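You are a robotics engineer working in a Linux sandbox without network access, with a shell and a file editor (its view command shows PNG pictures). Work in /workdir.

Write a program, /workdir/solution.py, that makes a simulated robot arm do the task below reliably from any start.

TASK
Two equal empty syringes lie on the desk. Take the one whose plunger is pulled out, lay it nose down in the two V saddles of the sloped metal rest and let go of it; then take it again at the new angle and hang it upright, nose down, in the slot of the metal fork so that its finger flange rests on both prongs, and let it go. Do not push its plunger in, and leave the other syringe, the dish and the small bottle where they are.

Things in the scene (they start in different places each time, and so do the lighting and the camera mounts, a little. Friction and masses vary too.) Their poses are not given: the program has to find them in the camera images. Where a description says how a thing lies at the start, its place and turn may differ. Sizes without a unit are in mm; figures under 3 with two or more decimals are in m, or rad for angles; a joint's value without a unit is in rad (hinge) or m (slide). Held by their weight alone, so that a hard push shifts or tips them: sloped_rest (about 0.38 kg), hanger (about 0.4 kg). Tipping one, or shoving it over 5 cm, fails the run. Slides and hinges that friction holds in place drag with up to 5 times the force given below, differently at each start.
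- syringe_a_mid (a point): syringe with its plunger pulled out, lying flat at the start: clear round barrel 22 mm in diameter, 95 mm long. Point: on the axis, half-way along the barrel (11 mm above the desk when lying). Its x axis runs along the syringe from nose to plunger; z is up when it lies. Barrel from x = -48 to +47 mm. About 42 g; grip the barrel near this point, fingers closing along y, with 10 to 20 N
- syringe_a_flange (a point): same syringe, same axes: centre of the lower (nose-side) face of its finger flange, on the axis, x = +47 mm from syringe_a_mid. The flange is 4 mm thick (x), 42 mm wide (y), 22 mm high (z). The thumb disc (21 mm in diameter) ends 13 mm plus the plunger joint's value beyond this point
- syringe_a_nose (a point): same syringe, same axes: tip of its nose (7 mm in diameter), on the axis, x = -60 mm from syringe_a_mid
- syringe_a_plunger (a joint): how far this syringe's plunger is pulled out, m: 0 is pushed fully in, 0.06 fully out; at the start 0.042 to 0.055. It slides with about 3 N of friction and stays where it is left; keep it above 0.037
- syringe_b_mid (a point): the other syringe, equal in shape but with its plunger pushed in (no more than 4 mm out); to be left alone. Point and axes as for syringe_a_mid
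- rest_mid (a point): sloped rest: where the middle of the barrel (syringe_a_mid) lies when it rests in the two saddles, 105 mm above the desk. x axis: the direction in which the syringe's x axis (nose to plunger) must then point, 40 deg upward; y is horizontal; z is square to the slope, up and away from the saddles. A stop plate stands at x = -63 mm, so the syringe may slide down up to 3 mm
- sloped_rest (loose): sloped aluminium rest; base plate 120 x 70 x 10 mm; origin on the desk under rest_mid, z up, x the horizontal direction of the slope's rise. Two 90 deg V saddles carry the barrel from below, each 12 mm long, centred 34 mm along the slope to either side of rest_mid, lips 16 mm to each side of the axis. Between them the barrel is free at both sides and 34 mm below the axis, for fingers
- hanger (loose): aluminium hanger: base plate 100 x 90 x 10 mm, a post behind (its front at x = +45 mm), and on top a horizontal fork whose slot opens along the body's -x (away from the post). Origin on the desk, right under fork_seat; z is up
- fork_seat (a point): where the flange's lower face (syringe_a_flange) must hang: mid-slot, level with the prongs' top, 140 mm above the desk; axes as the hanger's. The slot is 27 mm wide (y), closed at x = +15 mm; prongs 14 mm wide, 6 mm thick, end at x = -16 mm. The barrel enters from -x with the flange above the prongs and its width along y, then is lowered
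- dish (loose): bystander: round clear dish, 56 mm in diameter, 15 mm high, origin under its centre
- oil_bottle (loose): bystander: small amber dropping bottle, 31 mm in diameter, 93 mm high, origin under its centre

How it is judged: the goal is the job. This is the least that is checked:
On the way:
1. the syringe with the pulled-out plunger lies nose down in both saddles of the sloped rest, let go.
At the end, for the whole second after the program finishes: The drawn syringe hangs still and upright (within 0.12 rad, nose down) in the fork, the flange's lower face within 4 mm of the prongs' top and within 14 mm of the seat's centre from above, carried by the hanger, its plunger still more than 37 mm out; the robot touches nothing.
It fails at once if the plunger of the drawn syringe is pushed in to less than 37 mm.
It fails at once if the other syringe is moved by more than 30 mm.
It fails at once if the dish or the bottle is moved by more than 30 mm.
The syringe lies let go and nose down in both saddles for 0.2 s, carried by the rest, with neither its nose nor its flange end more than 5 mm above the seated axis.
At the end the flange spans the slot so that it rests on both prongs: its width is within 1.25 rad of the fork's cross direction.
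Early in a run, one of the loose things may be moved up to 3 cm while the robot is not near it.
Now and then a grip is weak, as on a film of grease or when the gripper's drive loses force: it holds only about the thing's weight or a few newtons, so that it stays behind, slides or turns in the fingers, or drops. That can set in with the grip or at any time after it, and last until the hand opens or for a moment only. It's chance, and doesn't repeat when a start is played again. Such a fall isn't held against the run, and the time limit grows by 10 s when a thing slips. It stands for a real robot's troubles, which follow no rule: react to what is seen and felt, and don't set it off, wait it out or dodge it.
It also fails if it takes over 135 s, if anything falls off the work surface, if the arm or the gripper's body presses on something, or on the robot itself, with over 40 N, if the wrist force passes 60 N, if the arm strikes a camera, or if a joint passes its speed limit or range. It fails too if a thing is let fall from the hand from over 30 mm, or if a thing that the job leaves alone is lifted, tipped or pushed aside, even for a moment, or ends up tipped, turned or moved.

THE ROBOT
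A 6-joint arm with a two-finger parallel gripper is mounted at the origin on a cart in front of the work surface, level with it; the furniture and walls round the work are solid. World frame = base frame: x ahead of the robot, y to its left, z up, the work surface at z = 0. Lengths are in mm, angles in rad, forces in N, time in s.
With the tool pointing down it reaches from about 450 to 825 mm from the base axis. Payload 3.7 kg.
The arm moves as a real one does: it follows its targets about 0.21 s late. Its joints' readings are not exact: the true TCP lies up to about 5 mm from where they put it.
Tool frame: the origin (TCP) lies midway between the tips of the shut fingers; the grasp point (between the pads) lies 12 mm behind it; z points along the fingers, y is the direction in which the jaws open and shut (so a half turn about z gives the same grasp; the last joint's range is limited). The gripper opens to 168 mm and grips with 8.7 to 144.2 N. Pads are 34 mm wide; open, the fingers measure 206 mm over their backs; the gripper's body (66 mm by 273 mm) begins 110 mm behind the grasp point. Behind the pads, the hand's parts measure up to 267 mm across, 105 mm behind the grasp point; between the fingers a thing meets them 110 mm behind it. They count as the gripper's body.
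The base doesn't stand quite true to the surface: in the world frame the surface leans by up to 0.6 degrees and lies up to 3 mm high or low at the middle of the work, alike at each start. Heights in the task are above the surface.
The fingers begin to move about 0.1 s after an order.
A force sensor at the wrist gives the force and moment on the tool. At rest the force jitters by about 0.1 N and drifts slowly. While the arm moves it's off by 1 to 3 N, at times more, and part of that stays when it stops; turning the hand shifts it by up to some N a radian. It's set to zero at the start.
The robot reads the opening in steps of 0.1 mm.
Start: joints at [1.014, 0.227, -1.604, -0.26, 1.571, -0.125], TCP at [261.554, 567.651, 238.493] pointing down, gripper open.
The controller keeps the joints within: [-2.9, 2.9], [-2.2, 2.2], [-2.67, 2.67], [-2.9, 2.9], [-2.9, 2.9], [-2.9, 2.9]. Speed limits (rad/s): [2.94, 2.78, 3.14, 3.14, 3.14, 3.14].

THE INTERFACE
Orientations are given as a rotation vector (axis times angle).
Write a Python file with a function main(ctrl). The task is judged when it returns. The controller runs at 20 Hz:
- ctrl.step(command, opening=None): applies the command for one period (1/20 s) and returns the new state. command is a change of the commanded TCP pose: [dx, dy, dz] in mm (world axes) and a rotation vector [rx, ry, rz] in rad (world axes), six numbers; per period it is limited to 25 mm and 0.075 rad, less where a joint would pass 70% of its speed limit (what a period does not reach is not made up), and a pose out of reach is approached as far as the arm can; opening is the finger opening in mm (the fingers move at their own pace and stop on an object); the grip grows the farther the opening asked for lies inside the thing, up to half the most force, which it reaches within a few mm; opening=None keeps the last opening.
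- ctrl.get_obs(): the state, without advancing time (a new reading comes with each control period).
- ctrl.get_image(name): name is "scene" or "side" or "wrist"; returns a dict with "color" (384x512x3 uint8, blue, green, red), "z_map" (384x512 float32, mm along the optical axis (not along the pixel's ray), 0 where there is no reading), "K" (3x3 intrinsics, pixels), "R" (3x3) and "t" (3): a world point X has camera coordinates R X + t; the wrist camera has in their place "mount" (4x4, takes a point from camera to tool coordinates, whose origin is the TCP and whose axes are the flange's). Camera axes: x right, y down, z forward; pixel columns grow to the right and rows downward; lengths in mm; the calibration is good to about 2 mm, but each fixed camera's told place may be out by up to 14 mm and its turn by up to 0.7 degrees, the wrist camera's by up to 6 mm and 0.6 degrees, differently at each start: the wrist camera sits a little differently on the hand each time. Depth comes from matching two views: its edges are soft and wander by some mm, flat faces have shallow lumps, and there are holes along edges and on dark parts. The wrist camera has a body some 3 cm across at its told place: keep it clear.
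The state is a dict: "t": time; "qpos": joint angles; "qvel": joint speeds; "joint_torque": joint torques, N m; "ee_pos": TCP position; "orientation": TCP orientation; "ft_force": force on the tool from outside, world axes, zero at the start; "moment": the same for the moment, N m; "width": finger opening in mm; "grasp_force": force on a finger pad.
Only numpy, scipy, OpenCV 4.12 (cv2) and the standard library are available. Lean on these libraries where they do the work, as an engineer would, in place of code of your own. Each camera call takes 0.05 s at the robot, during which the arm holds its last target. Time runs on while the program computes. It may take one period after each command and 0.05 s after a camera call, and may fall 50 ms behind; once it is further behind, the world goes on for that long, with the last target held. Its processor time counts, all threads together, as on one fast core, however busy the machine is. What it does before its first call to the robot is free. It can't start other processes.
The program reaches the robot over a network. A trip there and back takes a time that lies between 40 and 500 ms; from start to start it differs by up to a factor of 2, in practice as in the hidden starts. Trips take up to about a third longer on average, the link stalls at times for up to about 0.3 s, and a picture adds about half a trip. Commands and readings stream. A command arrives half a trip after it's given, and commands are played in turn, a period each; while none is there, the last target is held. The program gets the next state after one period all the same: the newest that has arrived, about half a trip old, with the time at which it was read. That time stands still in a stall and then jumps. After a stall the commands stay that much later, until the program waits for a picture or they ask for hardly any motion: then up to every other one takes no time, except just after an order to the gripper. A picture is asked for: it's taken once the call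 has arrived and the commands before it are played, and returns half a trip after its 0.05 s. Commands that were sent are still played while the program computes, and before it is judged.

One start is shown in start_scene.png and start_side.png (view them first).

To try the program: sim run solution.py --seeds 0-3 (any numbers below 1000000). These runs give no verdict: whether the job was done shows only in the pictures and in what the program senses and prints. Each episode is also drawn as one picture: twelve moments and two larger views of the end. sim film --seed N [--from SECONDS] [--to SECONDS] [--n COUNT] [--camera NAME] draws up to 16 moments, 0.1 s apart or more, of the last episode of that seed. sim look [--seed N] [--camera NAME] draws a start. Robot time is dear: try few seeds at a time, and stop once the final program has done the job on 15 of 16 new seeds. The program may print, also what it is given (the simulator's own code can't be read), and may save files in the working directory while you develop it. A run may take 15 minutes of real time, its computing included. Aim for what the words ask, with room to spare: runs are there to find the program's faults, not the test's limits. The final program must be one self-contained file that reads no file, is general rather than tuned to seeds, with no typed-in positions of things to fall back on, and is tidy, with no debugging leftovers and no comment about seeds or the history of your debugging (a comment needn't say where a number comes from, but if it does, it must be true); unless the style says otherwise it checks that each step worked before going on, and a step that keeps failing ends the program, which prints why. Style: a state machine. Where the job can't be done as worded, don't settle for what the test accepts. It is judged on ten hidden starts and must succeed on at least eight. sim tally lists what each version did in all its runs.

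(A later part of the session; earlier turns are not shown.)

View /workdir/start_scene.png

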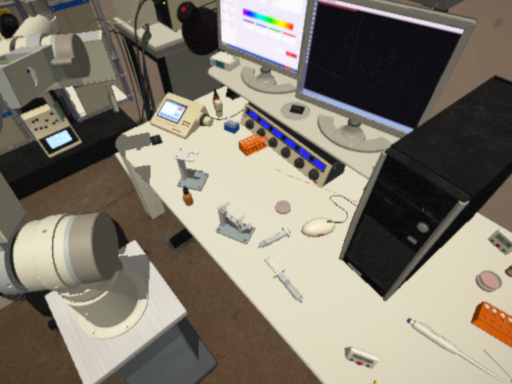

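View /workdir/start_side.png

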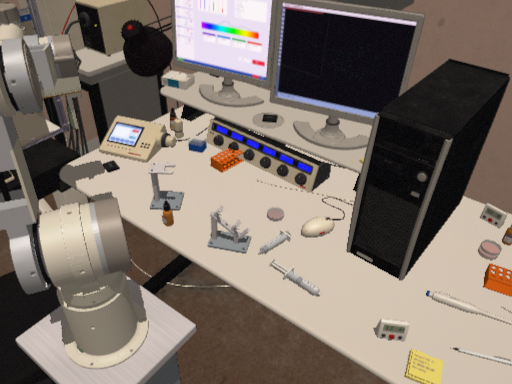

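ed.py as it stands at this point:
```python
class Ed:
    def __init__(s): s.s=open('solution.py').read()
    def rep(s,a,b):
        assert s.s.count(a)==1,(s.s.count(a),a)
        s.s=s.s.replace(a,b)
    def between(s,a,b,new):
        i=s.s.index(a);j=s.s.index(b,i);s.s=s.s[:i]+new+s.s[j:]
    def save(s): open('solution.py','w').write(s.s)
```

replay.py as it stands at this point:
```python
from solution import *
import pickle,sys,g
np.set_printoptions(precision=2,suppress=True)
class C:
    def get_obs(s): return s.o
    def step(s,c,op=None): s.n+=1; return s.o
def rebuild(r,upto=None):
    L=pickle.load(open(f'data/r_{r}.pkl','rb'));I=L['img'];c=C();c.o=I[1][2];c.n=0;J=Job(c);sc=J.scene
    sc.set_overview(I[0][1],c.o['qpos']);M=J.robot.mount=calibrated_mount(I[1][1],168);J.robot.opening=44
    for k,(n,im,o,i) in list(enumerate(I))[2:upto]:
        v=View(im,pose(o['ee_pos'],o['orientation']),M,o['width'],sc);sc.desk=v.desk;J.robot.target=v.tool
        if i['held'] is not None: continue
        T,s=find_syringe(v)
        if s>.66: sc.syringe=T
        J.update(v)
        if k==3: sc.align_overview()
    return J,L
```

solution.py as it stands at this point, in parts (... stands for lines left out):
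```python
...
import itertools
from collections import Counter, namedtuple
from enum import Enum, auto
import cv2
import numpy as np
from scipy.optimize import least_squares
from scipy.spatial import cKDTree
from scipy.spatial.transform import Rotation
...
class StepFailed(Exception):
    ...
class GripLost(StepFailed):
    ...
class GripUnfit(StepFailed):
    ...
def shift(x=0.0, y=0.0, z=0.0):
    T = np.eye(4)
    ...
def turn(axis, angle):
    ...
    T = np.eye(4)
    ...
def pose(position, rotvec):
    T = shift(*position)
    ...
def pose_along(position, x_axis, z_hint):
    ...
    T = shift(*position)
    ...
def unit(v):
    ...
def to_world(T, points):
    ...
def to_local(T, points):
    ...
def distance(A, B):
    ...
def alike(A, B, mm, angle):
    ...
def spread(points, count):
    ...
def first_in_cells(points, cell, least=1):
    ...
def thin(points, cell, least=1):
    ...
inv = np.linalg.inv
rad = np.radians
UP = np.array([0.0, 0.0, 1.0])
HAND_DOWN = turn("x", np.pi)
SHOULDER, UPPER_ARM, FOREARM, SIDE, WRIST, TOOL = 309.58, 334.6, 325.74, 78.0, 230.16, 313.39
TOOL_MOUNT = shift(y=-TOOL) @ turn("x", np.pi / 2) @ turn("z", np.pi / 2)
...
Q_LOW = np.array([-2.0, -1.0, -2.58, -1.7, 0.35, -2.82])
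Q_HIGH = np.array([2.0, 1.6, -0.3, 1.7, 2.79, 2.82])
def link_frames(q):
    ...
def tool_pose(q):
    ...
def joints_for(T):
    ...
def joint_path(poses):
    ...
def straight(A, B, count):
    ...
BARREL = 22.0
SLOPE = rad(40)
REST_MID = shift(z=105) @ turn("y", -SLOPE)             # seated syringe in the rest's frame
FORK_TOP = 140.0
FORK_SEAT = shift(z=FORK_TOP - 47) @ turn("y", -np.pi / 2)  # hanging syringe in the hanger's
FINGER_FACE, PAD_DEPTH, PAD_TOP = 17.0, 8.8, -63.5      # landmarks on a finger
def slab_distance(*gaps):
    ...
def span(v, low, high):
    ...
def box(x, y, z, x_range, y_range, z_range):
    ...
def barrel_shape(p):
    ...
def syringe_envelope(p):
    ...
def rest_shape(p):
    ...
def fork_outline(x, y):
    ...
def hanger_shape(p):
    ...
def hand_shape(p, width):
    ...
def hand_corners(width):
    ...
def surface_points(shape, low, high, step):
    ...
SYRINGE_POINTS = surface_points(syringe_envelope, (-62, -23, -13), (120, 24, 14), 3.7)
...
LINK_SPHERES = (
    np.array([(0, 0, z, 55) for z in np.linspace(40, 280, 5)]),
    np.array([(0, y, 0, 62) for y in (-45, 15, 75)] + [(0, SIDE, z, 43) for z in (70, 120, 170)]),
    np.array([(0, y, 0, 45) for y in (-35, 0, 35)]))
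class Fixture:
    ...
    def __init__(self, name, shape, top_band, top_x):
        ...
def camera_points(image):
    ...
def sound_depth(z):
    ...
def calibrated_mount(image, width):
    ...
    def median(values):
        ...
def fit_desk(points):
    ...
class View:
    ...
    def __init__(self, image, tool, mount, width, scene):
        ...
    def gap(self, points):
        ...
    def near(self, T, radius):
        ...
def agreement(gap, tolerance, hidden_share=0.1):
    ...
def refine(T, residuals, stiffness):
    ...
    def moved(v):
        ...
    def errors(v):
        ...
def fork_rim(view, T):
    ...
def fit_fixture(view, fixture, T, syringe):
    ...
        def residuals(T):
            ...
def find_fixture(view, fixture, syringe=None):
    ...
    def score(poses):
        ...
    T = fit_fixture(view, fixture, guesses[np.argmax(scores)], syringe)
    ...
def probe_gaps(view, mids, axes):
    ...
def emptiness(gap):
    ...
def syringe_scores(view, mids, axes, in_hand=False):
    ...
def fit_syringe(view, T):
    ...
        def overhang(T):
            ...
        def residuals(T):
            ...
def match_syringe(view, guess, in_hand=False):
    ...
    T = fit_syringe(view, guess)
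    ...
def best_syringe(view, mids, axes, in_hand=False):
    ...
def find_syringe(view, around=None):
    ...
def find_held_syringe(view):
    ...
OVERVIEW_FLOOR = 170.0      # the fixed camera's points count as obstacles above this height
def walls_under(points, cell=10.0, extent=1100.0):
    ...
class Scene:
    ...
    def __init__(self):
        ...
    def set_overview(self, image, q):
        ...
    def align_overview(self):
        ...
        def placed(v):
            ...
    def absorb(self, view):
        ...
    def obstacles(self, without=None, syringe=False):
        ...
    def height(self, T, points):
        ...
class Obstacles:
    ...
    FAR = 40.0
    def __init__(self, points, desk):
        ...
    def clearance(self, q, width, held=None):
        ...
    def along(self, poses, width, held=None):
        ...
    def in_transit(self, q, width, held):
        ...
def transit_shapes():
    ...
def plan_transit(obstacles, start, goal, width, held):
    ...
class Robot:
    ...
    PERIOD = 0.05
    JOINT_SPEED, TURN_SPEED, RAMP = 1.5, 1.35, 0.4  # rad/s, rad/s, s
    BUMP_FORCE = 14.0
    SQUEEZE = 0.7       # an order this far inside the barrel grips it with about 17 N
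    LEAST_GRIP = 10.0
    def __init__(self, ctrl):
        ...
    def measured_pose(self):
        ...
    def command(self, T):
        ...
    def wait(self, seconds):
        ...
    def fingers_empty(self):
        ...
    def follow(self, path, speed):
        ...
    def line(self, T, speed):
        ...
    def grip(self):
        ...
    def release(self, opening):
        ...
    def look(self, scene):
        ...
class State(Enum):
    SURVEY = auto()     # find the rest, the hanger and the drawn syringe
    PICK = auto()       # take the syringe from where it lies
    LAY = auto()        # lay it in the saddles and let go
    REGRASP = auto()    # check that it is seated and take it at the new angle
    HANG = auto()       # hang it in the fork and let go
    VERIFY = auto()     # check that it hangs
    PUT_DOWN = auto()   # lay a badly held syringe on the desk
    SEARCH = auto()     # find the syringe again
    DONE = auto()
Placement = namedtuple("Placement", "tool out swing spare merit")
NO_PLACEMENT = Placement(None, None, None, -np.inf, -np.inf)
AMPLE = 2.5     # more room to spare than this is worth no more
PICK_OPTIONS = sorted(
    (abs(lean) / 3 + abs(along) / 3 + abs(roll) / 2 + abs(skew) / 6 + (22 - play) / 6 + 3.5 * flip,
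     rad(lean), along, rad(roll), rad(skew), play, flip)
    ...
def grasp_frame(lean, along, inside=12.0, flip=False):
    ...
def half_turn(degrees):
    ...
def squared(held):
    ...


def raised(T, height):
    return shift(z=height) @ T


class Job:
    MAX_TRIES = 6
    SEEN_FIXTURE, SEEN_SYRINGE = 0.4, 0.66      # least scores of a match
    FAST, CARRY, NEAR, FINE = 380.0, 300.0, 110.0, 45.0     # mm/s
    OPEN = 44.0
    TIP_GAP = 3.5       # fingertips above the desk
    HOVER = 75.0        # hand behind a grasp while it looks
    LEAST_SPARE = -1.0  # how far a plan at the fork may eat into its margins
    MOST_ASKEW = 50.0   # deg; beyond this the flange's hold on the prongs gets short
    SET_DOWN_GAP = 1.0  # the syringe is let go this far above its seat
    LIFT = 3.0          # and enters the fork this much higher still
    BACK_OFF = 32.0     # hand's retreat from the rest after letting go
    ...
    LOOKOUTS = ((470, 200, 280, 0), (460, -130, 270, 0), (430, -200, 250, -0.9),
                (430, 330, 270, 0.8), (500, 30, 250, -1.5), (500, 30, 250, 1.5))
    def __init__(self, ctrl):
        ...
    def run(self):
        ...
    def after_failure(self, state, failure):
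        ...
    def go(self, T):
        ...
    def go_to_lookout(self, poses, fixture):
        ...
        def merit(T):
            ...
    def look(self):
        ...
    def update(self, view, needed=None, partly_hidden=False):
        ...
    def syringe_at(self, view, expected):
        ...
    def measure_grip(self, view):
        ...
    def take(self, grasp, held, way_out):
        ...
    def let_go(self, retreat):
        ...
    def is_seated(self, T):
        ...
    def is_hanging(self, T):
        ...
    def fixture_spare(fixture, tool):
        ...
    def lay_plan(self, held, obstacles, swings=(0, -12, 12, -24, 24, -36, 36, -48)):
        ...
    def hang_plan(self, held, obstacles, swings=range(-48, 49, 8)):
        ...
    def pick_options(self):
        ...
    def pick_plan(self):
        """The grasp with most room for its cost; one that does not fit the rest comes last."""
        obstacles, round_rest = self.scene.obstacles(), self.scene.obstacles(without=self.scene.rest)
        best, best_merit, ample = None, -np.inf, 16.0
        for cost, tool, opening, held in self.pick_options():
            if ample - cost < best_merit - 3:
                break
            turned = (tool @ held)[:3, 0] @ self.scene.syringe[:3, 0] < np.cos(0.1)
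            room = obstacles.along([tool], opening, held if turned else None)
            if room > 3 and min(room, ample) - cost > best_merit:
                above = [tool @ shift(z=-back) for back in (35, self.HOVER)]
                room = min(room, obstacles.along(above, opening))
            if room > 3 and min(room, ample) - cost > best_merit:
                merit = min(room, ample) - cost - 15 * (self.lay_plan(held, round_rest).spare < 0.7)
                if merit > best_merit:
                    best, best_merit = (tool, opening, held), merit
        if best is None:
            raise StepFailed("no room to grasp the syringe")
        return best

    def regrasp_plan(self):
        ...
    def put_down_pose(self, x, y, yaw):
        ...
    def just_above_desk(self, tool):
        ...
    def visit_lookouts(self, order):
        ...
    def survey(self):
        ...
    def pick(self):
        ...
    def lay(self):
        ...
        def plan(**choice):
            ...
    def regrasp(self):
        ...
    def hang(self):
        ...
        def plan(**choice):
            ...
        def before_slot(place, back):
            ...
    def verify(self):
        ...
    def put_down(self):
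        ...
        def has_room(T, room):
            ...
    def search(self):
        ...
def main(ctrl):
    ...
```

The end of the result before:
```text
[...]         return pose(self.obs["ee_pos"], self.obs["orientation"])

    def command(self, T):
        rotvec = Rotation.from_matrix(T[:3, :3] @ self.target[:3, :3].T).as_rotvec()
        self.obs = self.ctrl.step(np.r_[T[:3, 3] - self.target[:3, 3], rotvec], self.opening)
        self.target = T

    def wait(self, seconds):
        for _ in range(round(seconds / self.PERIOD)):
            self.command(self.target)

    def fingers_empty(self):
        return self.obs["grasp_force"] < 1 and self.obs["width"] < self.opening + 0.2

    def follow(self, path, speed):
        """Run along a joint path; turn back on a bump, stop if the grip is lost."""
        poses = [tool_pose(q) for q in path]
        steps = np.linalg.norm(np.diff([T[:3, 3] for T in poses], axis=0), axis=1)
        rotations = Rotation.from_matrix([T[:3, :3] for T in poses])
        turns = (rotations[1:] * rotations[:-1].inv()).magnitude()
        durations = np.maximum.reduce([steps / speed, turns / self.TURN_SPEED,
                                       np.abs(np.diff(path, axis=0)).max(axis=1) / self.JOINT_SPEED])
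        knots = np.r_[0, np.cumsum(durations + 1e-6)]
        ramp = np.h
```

```bash
cd /workdir; python3 - <<'E'
from ed import *
e=Ed()
e.rep('''                merit = min(room, ample) - cost - 15 * (self.lay_plan(held, round_rest).spare < 0.7)
''','''                shallow = max(0, 6 + held[2, 3])
                unfit = self.lay_plan(held, round_rest).spare < 0.7
                merit = min(room, ample) - cost - shallow - 15 * unfit
''')
e.save()
E
python3 -m pyflakes solution.py 2>/dev/null; md5sum solution.py; sim run solution.py --seeds 100-105
```

```text
c7cad1237d2e774edc04b3a03aaf1352  solution.py
seed 100: ran (47.18 s, 1.32 s of it while the program computed)
  peaks (forces smoothed over 0.04 s; joint_speed as a share of its limit): {'wrist_N': 3.43, 'joint_speed': 0.45}
  printed:
       0.0 s  SURVEY
       6.7 s  PICK
      15.4 s  LAY
      25.6 s  REGRASP
      32.9 s  HANG
      44.6 s  VERIFY
      45.7 s  done: the syringe hangs in the fork
seed 101: ran (50.79 s, 2.08 s of it while the program computed)
  peaks (forces smoothed over 0.04 s; joint_speed as a share of its limit): {'wrist_N': 3.72, 'joint_speed': 0.45}
  printed:
       0.0 s  SURVEY
       7.3 s  PICK
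      17.3 s  LAY
      28.8 s  REGRASP
      37.2 s  HANG
      48.1 s  VERIFY
      49.3 s  done: the syringe hangs in the fork
seed 102: ran (44.85 s, 1.38 s of it while the program computed)
  peaks (forces smoothed over 0.04 s; joint_speed as a share of its limit): {'wrist_N': 3.11, 'joint_speed': 0.46}
  printed:
       0.0 s  SURVEY
       6.6 s  PICK
      14.4 s  LAY
      22.4 s  REGRASP
      31.6 s  HANG
      42.3 s  VERIFY
      43.4 s  done: the syringe hangs in the fork
seed 103: ran (51.33 s, 2.57 s of it while the program computed)
  peaks (forces smoothed over 0.04 s; joint_speed as a share of its limit): {'wrist_N': 4.16, 'joint_speed': 0.46}
  printed:
       0.0 s  SURVEY
       7.1 s  PICK
      17.3 s  LAY
      27.5 s  REGRASP
      37.5 s  HANG
      48.7 s  VERIFY
      49.8 s  done: the syringe hangs in the fork
seed 104: ran (43.98 s, 1.45 s of it while the program computed)
  peaks (forces smoothed over 0.04 s; joint_speed as a share of its limit): {'wrist_N': 6.52, 'joint_speed': 0.48}
  printed:
       0.0 s  SURVEY
       6.3 s  PICK
      14.0 s  LAY
      22.7 s  REGRASP
      30.6 s  HANG
      41.6 s  VERIFY
      42.6 s  done: the syringe hangs in the fork
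seed 105: ran (31.82 s, 3.19 s of it while the program computed)
  peaks (forces smoothed over 0.04 s; joint_speed as a share of its limit): {'wrist_N': 3.11, 'joint_speed': 0.44}
  printed:
       0.0 s  SURVEY
       6.4 s  PICK
      13.9 s  LAY
      22.0 s  REGRASP
      22.0 s  REGRASP: no grasp fits both the rest and the fork
      22.0 s  SEARCH
      23.3 s  REGRASP
      23.3 s  REGRASP: no grasp fits both the rest and the fork
      23.3 s  SEARCH
      24.7 s  REGRASP
      24.7 s  REGRASP: no grasp fits both the rest and the fork
      24.7 s  SEARCH
      26.2 s  REGRASP
      26.2 s  REGRASP: no grasp fits both the rest and the fork
      26.2 s  SEARCH
      27.5 s  REGRASP
      27.5 s  REGRASP: no grasp fits both the rest and the fork
      27.5 s  SEARCH
      28.9 s  REGRASP
      28.9 s  REGRASP: no grasp fits both the rest and the fork
      28.9 s  SEARCH
    giving up: REGRASP keeps failing; last trouble: REGRASP: no grasp fits both the rest and the fork
seed 100 drawn, picture: /workdir/pics/film_42_100.png
seed 101 drawn, picture: /workdir/pics/film_42_101.png
seed 102 drawn, picture: /workdir/pics/film_42_102.png
seed 103 drawn, picture: /workdir/pics/film_42_103.png
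seed 104 drawn, picture: /workdir/pics/film_42_104.png
seed 105 drawn, picture: /workdir/pics/film_42_105.png
6 run
```

View /workdir/pics/film_42_105.png

```bash
cd /workdir; cat solution.py hooks.py > dev.py; sed -i 's/MAX_TRIES = 6/MAX_TRIES = 1/' dev.py; sim run dev.py --seeds 105
```

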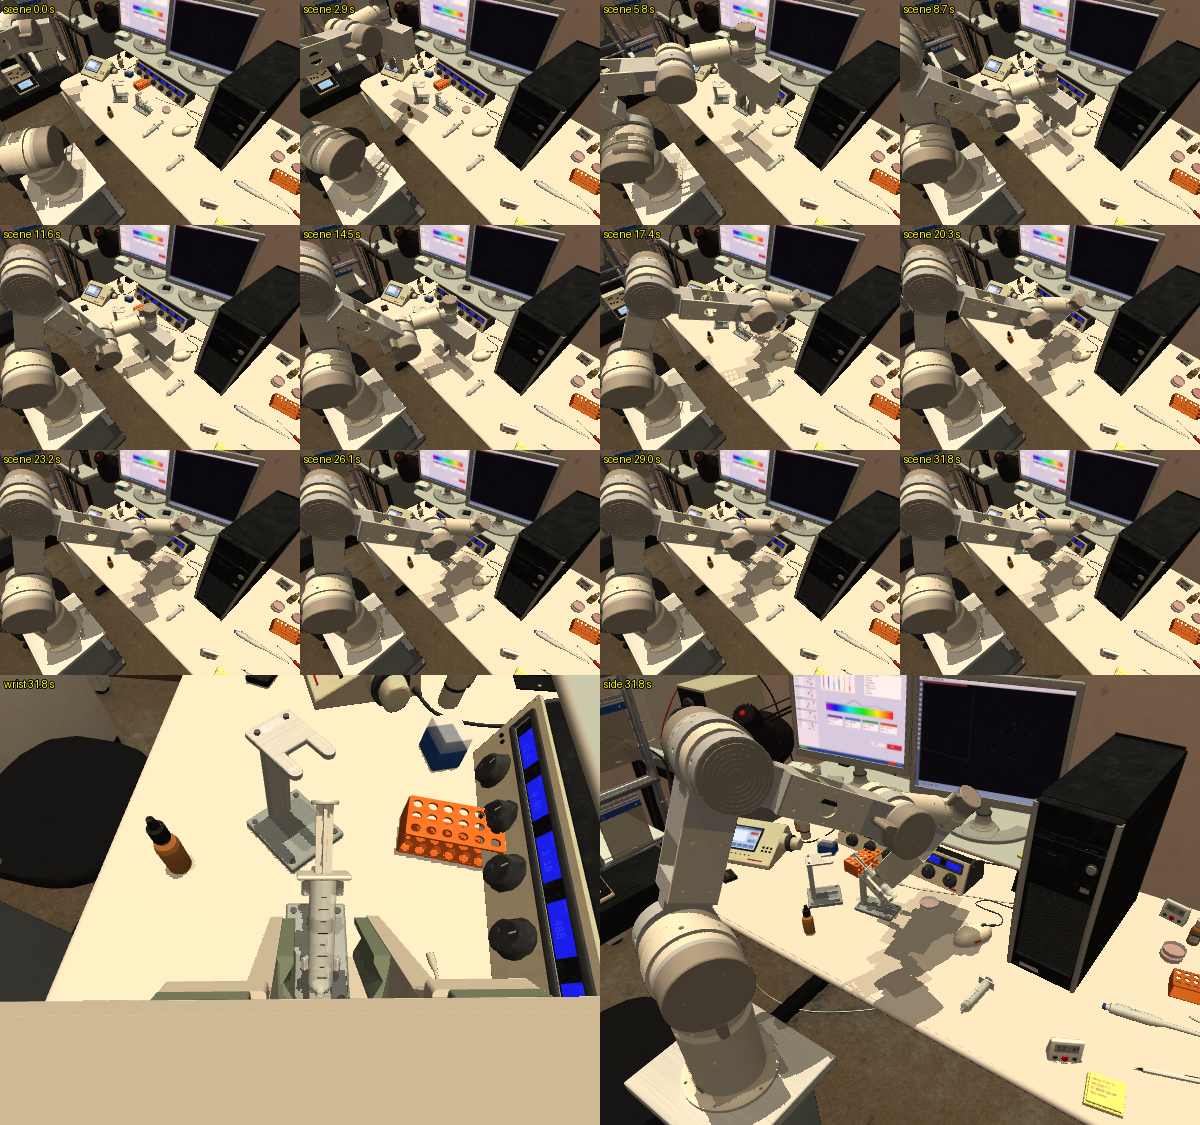

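```text
seed 105: ran (25.04 s, 1.48 s of it while the program computed)
  peaks (forces smoothed over 0.04 s; joint_speed as a share of its limit): {'wrist_N': 3.2, 'joint_speed': 0.44}
  printed:
       0.0 s  SURVEY
       6.4 s  PICK
            held [ 0.2 -0.1 -7.2] yaw -0.1 pitch -0.7 roll -0.8 score 0.89 F 16.7 w 21.75 op 21.30
      14.0 s  LAY
            held [ 0.2 -0.1 -7.1] yaw -0.1 pitch -1.0 roll -0.1 score 0.89 F 16.7 w 21.75 op 21.30
             rest [602.8  61.5   4.6] yaw 96.1 pitch -0.1 roll -0.2 0.78
            held [ 0.2 -0.2 -7.2] yaw 0.0 pitch -0.7 roll -1.1 score 0.88 F 16.7 w 21.75 op 21.30
      22.2 s  REGRASP
      22.2 s  REGRASP: no grasp fits both the rest and the fork
      22.2 s  SEARCH
            in rest [-5.5 -0.6  1.3] yaw -0.6 pitch 0.5 roll -5.2
    giving up: REGRASP keeps failing; last trouble: REGRASP: no grasp fits both the rest and the fork
    data/r_49cb.pkl
    max force {'survey': 4.7, 'pick': 3.7, 'lay': 2.9, 'search': 1.7} max grip 16.9
seed 105 drawn, picture: /workdir/pics/film_43_105.png
1 run
```

```bash
cd /workdir; cat > t11.py <<'E'
from replay import *
J,L=rebuild('49cb');sc=J.scene;H=sc.hanger.pose;print(H[:3,3],np.degrees(np.arctan2(H[1,0],H[0,0])),to_local(H,sc.rest.pose[:3,3]))
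ob=sc.obstacles(sc.hanger)
for lean in (10,21,27,33,38,44):
  held=inv(grasp_frame(rad(lean),-1,15));print('lean',lean)
  for s in range(-72,73,12):
    tool=H@shift(z=1)@turn('z',rad(s))@FORK_SEAT@inv(held)
    if joints_for(tool) is None: continue
    climb=-tool[2,2]/np.hypot(tool[0,2],tool[1,2])*np.cos(rad(s));out=-H[:3,0]+np.clip(climb,.1,.9)*H[:3,2]
    P=[shift(*b*out)@raised(tool,3) for b in (0,15,30,42,70)]
    print('   ',s,'fork %.1f'%min(J.fixture_spare(sc.hanger,T) for T in P[:3]),np.array([ob.along([T],44,held) for T in P+[tool@shift(z=-75)]]).round(0))
E
OPENBLAS_NUM_THREADS=1 python3 t11.py
```

```text
[572.25 218.73   4.09] 135.85001150165817 [-132.57   91.84   -1.54]
lean 10
    -36 fork 2.5 [-32. -24. -11.  -5.  -6. -inf]
lean 21
    -60 fork 2.5 [-18. -11.  -9.  -5.  10.   1.]
    -48 fork 2.5 [-18. -14.  -7.   0.   0.  -0.]
    -36 fork 2.5 [-16. -15.  -6.  -2.   4.   7.]
    -24 fork 2.5 [-17. -15.  -5.   2.   2.  -4.]
    -12 fork 2.5 [-16. -12.  -7.   1. -inf -inf]
lean 27
    -60 fork 1.4 [-8. -5. -4.  1. 17.  9.]
    -48 fork 1.9 [-4. -4.  1.  9. 14. 10.]
    -36 fork 2.5 [-2. -2.  2.  4. 16. 14.]
    -24 fork 2.5 [-4. -4.  1.  8. 16. 10.]
    -12 fork 2.5 [-8. -3.  3. 10.  8. 11.]
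    0 fork 2.5 [ -7.  -2. -inf -inf -inf -inf]
lean 33
    -60 fork -3.1 [ 1.  5.  7. 10. 24. 21.]
    -48 fork -2.7 [ 9.  9. 12. 19. 27. 23.]
    -36 fork -1.7 [12. 12. 15. 19. 29. 26.]
    -24 fork -0.3 [ 9.  9. 15. 22. 30. 23.]
    -12 fork 1.6 [ 4.  9. 16. 24. 13. 24.]
    0 fork 2.5 [  5.   9.  13.   8. -inf -inf]
lean 38
    -60 fork -6.9 [11. 14. 17. 21. 31. 31.]
    -48 fork -6.6 [19. 19. 24. 29. 37. 33.]
    -36 fork -5.5 [22. 23. 28. 32. 39. 31.]
    -24 fork -3.9 [20. 21. 27. 35. 39. 33.]
    -12 fork -1.8 [14. 19. 28. 29. 18. 32.]
    0 fork 0.5 [10. 20. 21. 13. -1.  1.]
    12 fork -1.9 [  8.  18. -inf -inf -inf -inf]
lean 44
    -60 fork -10.7 [22. 27. 30. 34. 39. 39.]
    -48 fork -10.3 [31. 33. 38. 40. 40. 39.]
    -36 fork -10.2 [35. 36. 40. 40. 40. 36.]
    -24 fork -8.3 [32. 35. 40. 40. 40. 37.]
    -12 fork -5.8 [25. 31. 40. 39. 29. 40.]
    0 fork -3.1 [19. 30. 32. 22.  9. 14.]
    12 fork -5.9 [ 19.  29.  37.  33. -inf -inf]
```

```bash
cd /workdir && wc -l solution.py && sed -n 1,520p solution.py
```

```bash
cd /workdir && sed -n 520,980p solution.py
```

```bash
cd /workdir && sed -n '980,$p' solution.py; cat t11.py replay.py ed.py
```

```text
1411 solution.py
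"""Lay the drawn syringe in the sloped rest, take it again and hang it in the fork.

The job is a state machine (class Job). Poses are 4x4 matrices, lengths are in mm.
Things are found by matching shape models to the wrist camera's depth picture. The
arm is stiff and the link slow, so things are placed by sight, not by pressing: the
camera is calibrated on the fingers, and the held syringe and its target are
measured in the same picture.
"""
import itertools
from collections import Counter, namedtuple
from enum import Enum, auto

import cv2
import numpy as np
from scipy.optimize import least_squares
from scipy.spatial import cKDTree
from scipy.spatial.transform import Rotation

cv2.setNumThreads(1)


class StepFailed(Exception):
    """A step did not work; the state machine may try again."""


class GripLost(StepFailed):
    """The syringe is no longer between the fingers."""


class GripUnfit(StepFailed):
    """The syringe sits in the fingers in a way that is no use for the next step."""


# ---------------------------------------------------------------- poses

def shift(x=0.0, y=0.0, z=0.0):
    T = np.eye(4)
    T[:3, 3] = x, y, z
    return T


def turn(axis, angle):
    i, j = {"x": (1, 2), "y": (2, 0), "z": (0, 1)}[axis]
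    T = np.eye(4)
    T[i, i] = T[j, j] = np.cos(angle)
    T[j, i] = np.sin(angle)
    T[i, j] = -T[j, i]
    return T


def pose(position, rotvec):
    T = shift(*position)
    T[:3, :3] = Rotation.from_rotvec(rotvec).as_matrix()
    return T


def pose_along(position, x_axis, z_hint):
    """Pose with the given x axis and its z axis as near z_hint as can be."""
    y_axis = unit(np.cross(z_hint, x_axis) + 1e-9)
    T = shift(*position)
    T[:3, :3] = np.column_stack([x_axis, y_axis, np.cross(x_axis, y_axis)])
    return T


def unit(v):
    return v / np.linalg.norm(v, axis=-1, keepdims=True)


def to_world(T, points):
    return points @ T[:3, :3].T + T[:3, 3]


def to_local(T, points):
    return (points - T[:3, 3]) @ T[:3, :3]


def distance(A, B):
    return np.linalg.norm(A[:3, 3] - B[:3, 3])


def alike(A, B, mm, angle):
    return distance(A, B) < mm and np.trace(A[:3, :3].T @ B[:3, :3]) > 1 + 2 * np.cos(angle)


def spread(points, count):
    """At most count of the points, evenly taken."""
    return points[::len(points) // count + 1]


def first_in_cells(points, cell, least=1):
    """Index of the first point in each grid cell that holds at least so many."""
    keys = np.floor(points / cell).astype(np.int64) @ [1, 1 << 16, 1 << 32]
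    _, first, counts = np.unique(keys, return_index=True, return_counts=True)
    return first[counts >= least]


def thin(points, cell, least=1):
    return points[first_in_cells(points, cell, least)]


inv = np.linalg.inv
rad = np.radians
UP = np.array([0.0, 0.0, 1.0])
HAND_DOWN = turn("x", np.pi)


# ---------------------------------------------------------------- arm kinematics

# Link lengths, fitted to the robot's joint and TCP readings.
SHOULDER, UPPER_ARM, FOREARM, SIDE, WRIST, TOOL = 309.58, 334.6, 325.74, 78.0, 230.16, 313.39
TOOL_MOUNT = shift(y=-TOOL) @ turn("x", np.pi / 2) @ turn("z", np.pi / 2)
# Inside the controller's limits, and clear of the wrist singularity and of self-contact.
Q_LOW = np.array([-2.0, -1.0, -2.58, -1.7, 0.35, -2.82])
Q_HIGH = np.array([2.0, 1.6, -0.3, 1.7, 2.79, 2.82])


def link_frames(q):
    """Frames of the forearm, the two wrist links and the tool."""
    elbow = (turn("z", q[0]) @ shift(z=SHOULDER) @ turn("y", q[1])
             @ shift(z=UPPER_ARM) @ turn("y", -q[2]))
    wrist1 = elbow @ shift(z=FOREARM) @ turn("y", q[3])
    wrist2 = wrist1 @ shift(0, SIDE, WRIST) @ turn("z", q[4])
    return elbow, wrist1, wrist2, wrist2 @ turn("y", -q[5]) @ TOOL_MOUNT


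def tool_pose(q):
    return link_frames(q)[3]


def joints_for(T):
    """Joint angles for a tool pose, elbow up as at the start; None if out of reach."""
    centre = T[:3, 3] - TOOL * T[:3, 2]
    radius = np.hypot(centre[0], centre[1])
    if radius < 2 * SIDE:
        return None
    q1 = np.arctan2(centre[1], centre[0]) - np.arcsin(SIDE / radius)
    local = turn("z", -q1) @ T
    zx, zy, zz = local[:3, 2]
    q5, pitch = np.arccos(np.clip(-zy, -1, 1)), np.arctan2(-zz, zx)
    x = np.sqrt(radius ** 2 - SIDE ** 2) - WRIST * np.sin(pitch)
    z = centre[2] - SHOULDER - WRIST * np.cos(pitch)
    cosine = (x * x + z * z - UPPER_ARM ** 2 - FOREARM ** 2) / (2 * UPPER_ARM * FOREARM)
    if abs(cosine) > 1:
        return None
    bend = np.arccos(cosine)
    q2 = np.arctan2(x, z) - np.arctan2(FOREARM * np.sin(bend), UPPER_ARM + FOREARM * cosine)
    last = (turn("z", -q5) @ turn("y", -pitch) @ local)[:3, :3] @ TOOL_MOUNT[:3, :3].T
    q = np.array([q1, q2, -bend, pitch - q2 - bend, q5, np.arctan2(last[2, 0], last[0, 0])])
    return q if np.all((q > Q_LOW) & (q < Q_HIGH)) else None


def joint_path(poses):
    """Joint angles along a run of poses; None if the arm cannot follow it."""
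    path = [joints_for(T) for T in poses]
    if any(q is None for q in path) or np.abs(np.diff(path, axis=0)).max() > 1:
        return None
    return np.array(path)


def straight(A, B, count):
    rotvec = Rotation.from_matrix(A[:3, :3].T @ B[:3, :3]).as_rotvec()
    offset = to_local(A, B[:3, 3])
    return [A @ pose(s * offset, s * rotvec) for s in np.linspace(0, 1, count)]


# ---------------------------------------------------------------- shapes
# Each shape is a signed distance function in its own frame. Sizes that the task
# does not give were measured in depth pictures.

BARREL = 22.0
SLOPE = rad(40)
REST_MID = shift(z=105) @ turn("y", -SLOPE)             # seated syringe in the rest's frame
FORK_TOP = 140.0
FORK_SEAT = shift(z=FORK_TOP - 47) @ turn("y", -np.pi / 2)  # hanging syringe in the hanger's
FINGER_FACE, PAD_DEPTH, PAD_TOP = 17.0, 8.8, -63.5      # landmarks on a finger


def slab_distance(*gaps):
    """Distance to the intersection of perpendicular slabs, from the distances to each."""
    outside = np.sqrt(sum(np.maximum(g, 0) ** 2 for g in gaps))
    return outside + np.minimum(np.maximum.reduce(gaps), 0)


def span(v, low, high):
    return np.abs(v - (low + high) / 2) - (high - low) / 2


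def box(x, y, z, x_range, y_range, z_range):
    return slab_distance(span(x, *x_range), span(y, *y_range), span(z, *z_range))


def barrel_shape(p):
    """The syringe's barrel and nose, left open at the flange."""
    x, y, z = p.T
    r = np.hypot(y, z)
    return np.minimum.reduce([slab_distance(end - x, r - radius)
                              for end, radius in ((-48, BARREL / 2), (-52, 7.5), (-60, 3.5))])


def syringe_envelope(p):
    """Room taken by the syringe, whatever its plunger's length."""
    x, y, z = p.T
    return np.minimum(slab_distance(span(x, -60, 117), np.hypot(y, z) - BARREL / 2),
                      box(x, y, z, (47, 51), (-21, 21), (-11, 11)))


def rest_shape(p):
    x, y, z = p.T
    u, _, w = to_local(REST_MID, p).T
    across, above_apex = np.abs(y), w + BARREL / np.sqrt(2)
    along_v, off_v = (above_apex + across) / np.sqrt(2), (above_apex - across) / np.sqrt(2)
    return np.minimum.reduce([
        box(x, y, z, (-55, 65), (-35, 35), (0, 10)),
        box(x, y, z, (45, 57), (-7, 7), (0, 102)),
        box(x, y, z, (-25, -13), (-7, 7), (0, 47)),
        box(u, y, w, (-67, 46), (-7, 7), (-44, -34)),
        box(u, y, w, (-67, -63), (-9, 9), (-44, 7)),
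        box(np.abs(u), y, w, (28, 40), (-6, 6), (-40, -17)),
        box(np.abs(u), along_v, off_v, (28, 40), (-4, 22.6), (-4, 0))])


def fork_outline(x, y):
    prong = np.hypot(x - np.clip(x, -9, 52), np.abs(y) - 20.5) - 7
    return np.minimum(prong, slab_distance(span(x, 15, 59), np.abs(y) - 27.5))


def hanger_shape(p):
    x, y, z = p.T
    return np.minimum.reduce([
        box(x, y, z, (-30, 70), (-45, 45), (0, 10)),
        box(x, y, z, (45, 59), (-15, 15), (0, FORK_TOP - 1)),
        slab_distance(fork_outline(x, y), span(z, FORK_TOP - 6, FORK_TOP))])


def hand_shape(p, width):
    """Fingers, their carriages, the gripper's body and the camera, in the tool frame."""
    x, y, z = p.T
    out = np.abs(y) - width / 2
    return np.minimum.reduce([
        box(x, out, z, (-17, 17), (0, 18), (PAD_TOP, 0)),
        box(x, out, z, (-17, 17), (PAD_DEPTH, 20), (-122, PAD_TOP)),
        box(x, out, z, (-28, 28), (PAD_DEPTH, 50), (-135, -109)),
        box(x, y, z, (-33, 33), (-137, 137), (-258, -122)),
        box(x, y, z, (33, 115), (-35, 10), (-245, -198))])


def hand_corners(width):
    return np.array([(sx * x, sy * y, z) for sx in (-1, 1) for sy in (-1, 1) for x, y, z in
                     ((17, width / 2 + 18, 0), (33, 137, -122), (33, 137, -258))] + [(115, 0, -198)])


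def surface_points(shape, low, high, step):
    grid = np.mgrid[tuple(slice(a, b, step) for a, b in zip(low, high))].reshape(3, -1).T
    points = grid[np.abs(shape(grid)) < step / 2]
    normal = np.stack([shape(points + d) - shape(points - d) for d in 0.1 * np.eye(3)], axis=1)
    return points - shape(points)[:, None] * unit(normal + 1e-9)


SYRINGE_POINTS = surface_points(syringe_envelope, (-62, -23, -13), (120, 24, 14), 3.7)
# Spheres (x, y, z, radius) that cover the forearm and the two wrist links.
LINK_SPHERES = (
    np.array([(0, 0, z, 55) for z in np.linspace(40, 280, 5)]),
    np.array([(0, y, 0, 62) for y in (-45, 15, 75)] + [(0, SIDE, z, 43) for z in (70, 120, 170)]),
    np.array([(0, y, 0, 45) for y in (-35, 0, 35)]))


class Fixture:
    """The rest or the hanger: its shape, and its pose once it has been seen."""

    def __init__(self, name, shape, top_band, top_x):
        self.name, self.shape = name, shape
        self.top_band = top_band    # heights at which its top shows as one small patch
        self.top_x = top_x          # where that patch's centre lies along its x axis
        self.points = surface_points(shape, (-62, -47, 1), (73, 48, 144), 2.9)
        self.top_points = self.points[self.points[:, 2] > 40]
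        # Probes lie on faces that look up, away from their edges.
        beside = [np.abs(shape(self.points + d) + shape(self.points - d)) for d in 3 * np.eye(3)[:2]]
        facing_up = self.points[(shape(self.points + 3 * UP) > 1.5) & (sum(beside) < 0.5)]
        high = facing_up[:, 2] > 20
        self.probes = np.vstack([spread(facing_up[high], 130), spread(facing_up[~high], 70)])
        self.pose = None


# ---------------------------------------------------------------- perception

def camera_points(image):
    K, z = image["K"], image["z_map"]
    v, u = np.indices(z.shape, dtype=np.float32)
    return np.stack([(u - K[0, 2]) / K[0, 0] * z, (v - K[1, 2]) / K[1, 1] * z, z], axis=-1)


def sound_depth(z):
    """Pixels that have a reading and do not straddle an edge."""
    kernel = np.ones((3, 3), np.uint8)
    nearest = cv2.erode(np.where(z > 0, z, np.float32(1e5)), kernel)
    return (z > 0) & (cv2.dilate(z, kernel) - nearest < 0.035 * z)


def calibrated_mount(image, width):
    """The wrist camera's mount, shifted so that the fingers are seen where they are."""
    z = image["z_map"]
    seen = to_world(image["mount"], camera_points(image)[sound_depth(z) & (z < 260)])
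    offset = np.zeros(3)

    def median(values):
        if len(values) < 15:
            raise StepFailed("the fingers are not seen well enough to calibrate the camera")
        return np.median(values)

    for slack in (8.0, 3.0, 2.0):
        x, y, z = (seen + offset).T
        dx = FINGER_FACE - median(x[(np.abs(np.abs(y) - width / 2 - 12) < 4) & (np.abs(z + 45) < 30)])
        behind_face = x + dx < FINGER_FACE - 2.5
        shank = behind_face & (np.abs(z + 83) < 10)
        dy = -(median(y[shank & (y > 0)]) + median(y[shank & (y < 0)])) / 2
        on_pad = behind_face & (x + dx > 3) & (np.abs(np.abs(y + dy) - width / 2 - 5.5) < 1.7)
        offset += dx, dy, PAD_TOP - median(z[on_pad & (np.abs(z - PAD_TOP) < slack)])
    return shift(*offset) @ image["mount"]


def fit_desk(points):
    """Frame on the desk's plane, near the world frame; None if too little desk is seen."""
    points = spread(points[np.abs(points[:, 2]) < 20], 2500)
    if len(points) < 200:
        return None
    design = np.column_stack([points[:, :2], np.ones(len(points))])
    plane = np.array([0, 0, np.median(points[:, 2])])
    for band in (6, 3, 2, 1.5):
        near = np.abs(design @ plane - points[:, 2]) < band
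        plane = np.linalg.lstsq(design[near], points[near, 2], rcond=None)[0]
    return pose((0, 0, plane[2]), (plane[1], -plane[0], 0))


class View:
    """One wrist picture as a cloud of world points."""

    def __init__(self, image, tool, mount, width, scene):
        self.tool, self.camera, self.K = tool, tool @ mount, image["K"]
        self.fixtures = [f for f in scene.fixtures if f.pose is not None]
        raw = image["z_map"]
        self.depth = np.where(raw > 0, raw, cv2.medianBlur(raw, 3))
        in_tool = to_world(mount, camera_points(dict(image, z_map=self.depth)))
        self.cloud = to_world(tool, in_tool)
        self.hand = (self.depth > 0) & (self.depth < 120)
        close = (self.depth >= 120) & (self.depth < 270)
        self.hand[close] = hand_shape(in_tool[close], width) < 3.5
        self.sound = sound_depth(raw) & ~self.hand & (raw < 900)
        self.points = self.cloud[self.sound]
        around = np.linalg.norm(self.points[:, :2] - tool[:2, 3], axis=1) < 300
        desk = fit_desk(self.points[around])
        self.desk = scene.desk if desk is None else desk
        self.height = (self.cloud - self.desk[:3, 3]) @ self.desk[:3, 2]

    def gap(self, points):
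        """How far behind each point the camera sees a surface; NaN where it cannot tell."""
        p = to_local(self.camera, points)
        z = np.maximum(p[..., 2], 1)
        u = np.rint(p[..., 0] / z * self.K[0, 0] + self.K[0, 2]).astype(int)
        v = np.rint(p[..., 1] / z * self.K[1, 1] + self.K[1, 2]).astype(int)
        rows, columns = self.depth.shape
        inside = (u >= 0) & (u < columns) & (v >= 0) & (v < rows)
        u, v = u * inside, v * inside
        seen = self.depth[v, u]
        return np.where(inside & (seen > 0) & ~self.hand[v, u], seen - z, np.nan)

    def near(self, T, radius):
        return self.points[np.sum((self.points - T[:3, 3]) ** 2, axis=1) < radius ** 2]


def agreement(gap, tolerance, hidden_share=0.1):
    """How well surface probes match the picture, -1 to 1; hidden probes say nothing."""
    gap = np.nan_to_num(gap, nan=-1e3)
    seen = gap > -3 * tolerance
    votes = (2 * np.exp(-(gap / tolerance) ** 2 / 2) - 1) * seen
    return votes.sum(-1) / (seen.sum(-1) + hidden_share * (~seen).sum(-1))


def refine(T, residuals, stiffness):
    """Robust least-squares update of a pose; stiffness holds the loose directions."""
    def moved(v):
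        return T @ pose(v[:3], v[3:] / 100)

    def errors(v):
        return np.concatenate([residuals(moved(v)), stiffness * v])

    return moved(least_squares(errors, np.zeros(6), loss="soft_l1", f_scale=0.8,
                               ftol=1e-3, xtol=1e-3, max_nfev=10).x)


def fork_rim(view, T):
    """Points on the edge of the fork's top face where nothing nearer hides it."""
    local = to_local(T, view.cloud)
    top = (np.abs(local[..., 2] - FORK_TOP + 1) < 4) & (view.depth > 0) & ~view.hand
    top[top] = fork_outline(*local[top][:, :2].T) < 5
    top = cv2.morphologyEx(top.astype(np.uint8), cv2.MORPH_OPEN, np.ones((2, 2), np.uint8),
                           anchor=(0, 0)) & top
    nearer = (view.hand | ((local[..., 2] > FORK_TOP + 6) & (view.depth > 0))).astype(np.uint8)
    rim = top & ~cv2.erode(top, cv2.getStructuringElement(cv2.MORPH_CROSS, (3, 3)))
    rim = view.cloud[(rim > 0) & (cv2.dilate(nearer, np.ones((9, 9), np.uint8)) == 0)]
    return rim[np.abs(fork_outline(*to_local(T, rim)[:, :2].T)) < 5]


def fit_fixture(view, fixture, T, syringe):
    around = view.near(T @ shift(z=60), 140)
    if syringe is not None:
        around = around[syringe_envelope(to_local(syringe, around)) > 3]
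    for reach in (9, 4, 3):
        local = to_local(T, around)
        off, height = fixture.shape(local), local[:, 2]
        body = np.vstack([spread(around[(off < reach) & (height > 20)], 450),
                          spread(around[(off < reach) & (height > 5) & (height <= 20)], 250)])
        desk = spread(around[(off > 15) & (np.abs(height) < reach)], 150)
        rim = fork_rim(view, T) if fixture.shape is hanger_shape else np.empty((0, 3))

        def residuals(T):
            edge = fork_outline(*to_local(T, rim)[:, :2].T)
            inset = np.clip(edge.sum() / max(len(edge), 1), -2, 1)
            return np.concatenate([fixture.shape(to_local(T, body)),
                                   to_local(T, desk)[:, 2], edge - inset])

        T = refine(T, residuals, 0.3)
    return T


def find_fixture(view, fixture, syringe=None):
    """Pose of the rest or the hanger in a view, and how well it matches."""
    guesses = [] if fixture.pose is None else [fixture.pose]
    low, high = fixture.top_band
    band = (view.height > low) & (view.height < high) & view.sound
    count, labels = cv2.connectedComponents(cv2.dilate(band.astype(np.uint8), np.ones((5, 5))))
    labels, points = labels[band], to_local(view.desk, view.cloud[band])
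    for patch in (points[labels == k, :2] for k in range(1, count)):
        if len(patch) < 25 or not 15 < np.ptp(patch, axis=0).max() < 110:
            continue
        centre = view.desk @ shift(*patch.mean(axis=0))
        if fixture.pose is None or distance(centre, fixture.pose) < 100:
            guesses += [centre @ turn("z", yaw) @ shift(dx - fixture.top_x, dy)
                        for yaw in rad(np.arange(0, 360, 10))
                        for dx, dy in ((0, 0), (7, 0), (-7, 0), (0, 7), (0, -7))]
    if not guesses:
        return None, -np.inf

    def score(poses):
        return agreement(view.gap(np.array([to_world(T, fixture.probes) for T in poses])), 4.0)

    scores = score(guesses)
    if scores.max() <= 0:
        return None, -np.inf
    T = fit_fixture(view, fixture, guesses[np.argmax(scores)], syringe)
    return T, score([T])[0]


def probe_gaps(view, mids, axes):
    """For guessed syringes, a function that gives the gaps at probes (x along, z to camera)."""
    across = unit(np.cross(axes, mids - view.camera[:3, 3]))
    frames = np.stack([axes, across, np.cross(axes, across)], axis=1)
    return lambda probes: view.gap(mids[:, None] + np.array(probes, float) @ frames)


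def emptiness(gap):
    """How free of surfaces some probes are, -1 to 1."""
    return 1 - 2 * np.mean(np.abs(np.nan_to_num(gap, nan=1e3) + 7) < 11, axis=1)


def syringe_scores(view, mids, axes, in_hand=False):
    """How well a syringe with its plunger out matches the view at each mid point and axis.

    In the hand, the nose stands in for a plunger that the hand hides.
    """
    gap = probe_gaps(view, mids, axes)
    barrel = agreement(gap([(x, 0, 11) for x in range(-42, 43, 12)]), 3.5, 0.2)
    rod_gap = gap([(x, 0, 4) for x in range(60, 95, 8)])
    flange = np.maximum.reduce([    # seen flat, on edge, or rolled half-way to either side
        agreement(gap([(49, y, 6) for y in (-16, -14, 14, 16)]), 6.0, 1.0),
        *(agreement(gap([(49, y, z) for y, z in probes]), 4.0, 1.0) for probes in (
            ((-6, 19), (0, 19), (6, 19)), ((13, 15), (17, 11)), ((-13, 15), (-17, 11))))])
    rod = agreement(rod_gap, 5.0, 0.3)
    ends = 0.62 * rod + 0.38 * flange - 0.5 * (rod < 0.4)   # only the rod tells the two apart
    if in_hand:
        nose = agreement(gap([(-57, 0, 3.5), (-55, 0, 3.5), (-50, 0, 7.5), (-45, 0, 11)]), 2.5, 1.0)
        ends = np.where(np.isnan(rod_gap).mean(axis=1) > 0.5, 0.8 * nose, ends)
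    free = emptiness(gap([(x, y, 3) for x in (-42, -15, 15) for y in (-18, 18)] + [(-70, 0, 3)]
                         + [(x, y, 7) for x in (62, 75, 88) for y in (-13, 13)]))
    return 0.3 * barrel + 0.4 * ends + 0.3 * np.minimum(free, barrel + 0.5)


def fit_syringe(view, T):
    """The barrel gives the axis; the flange's wings give the place along it and the roll."""
    around = view.near(T, 80)
    around = around[to_local(view.desk, around)[:, 2] > 9]
    for fixture in view.fixtures:
        around = around[fixture.shape(to_local(fixture.pose, around)) > 2]
    for reach in (6, 4, 2.5):
        x, y, z = to_local(T, around).T
        on_barrel = (barrel_shape(to_local(T, around)) < reach) & (x < 42)
        barrel = np.vstack([spread(around[on_barrel & (x < -42)], 150),
                            spread(around[on_barrel & (x >= -42)], 400)])
        if len(barrel) < 30:
            break
        wings = spread(around[(np.abs(x - 49) < reach + 3) & (np.abs(np.hypot(y, z) - 19.5) < 6)], 200)

        def overhang(T):
            _, y, z = np.abs(to_local(T, wings)).T
            return np.maximum(slab_distance(y - 21, z - 10), 0)

        # The roll has local minima, so it is first searched in steps.
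        rolls = rad(np.arange(-90, 90, 7.5))
        misfits = [np.minimum(overhang(T @ turn("x", roll)), 4).sum() + 6 * abs(roll) for roll in rolls]
        T = T @ turn("x", rolls[np.argmin(misfits)])
        # Wing points lie on the rim and on whichever face is turned to the camera.
        along, *across = to_local(T, view.camera[:3, 3]) - (49, 0, 0)
        wing_x = 49 + 2 * 22 * along / (22 * abs(along) + 4 * np.hypot(*across))

        def residuals(T):
            return np.concatenate([barrel_shape(to_local(T, barrel)),
                                   to_local(T, wings)[:, 0] - wing_x, overhang(T)])

        T = refine(T, residuals, 0.2)
    return T
```

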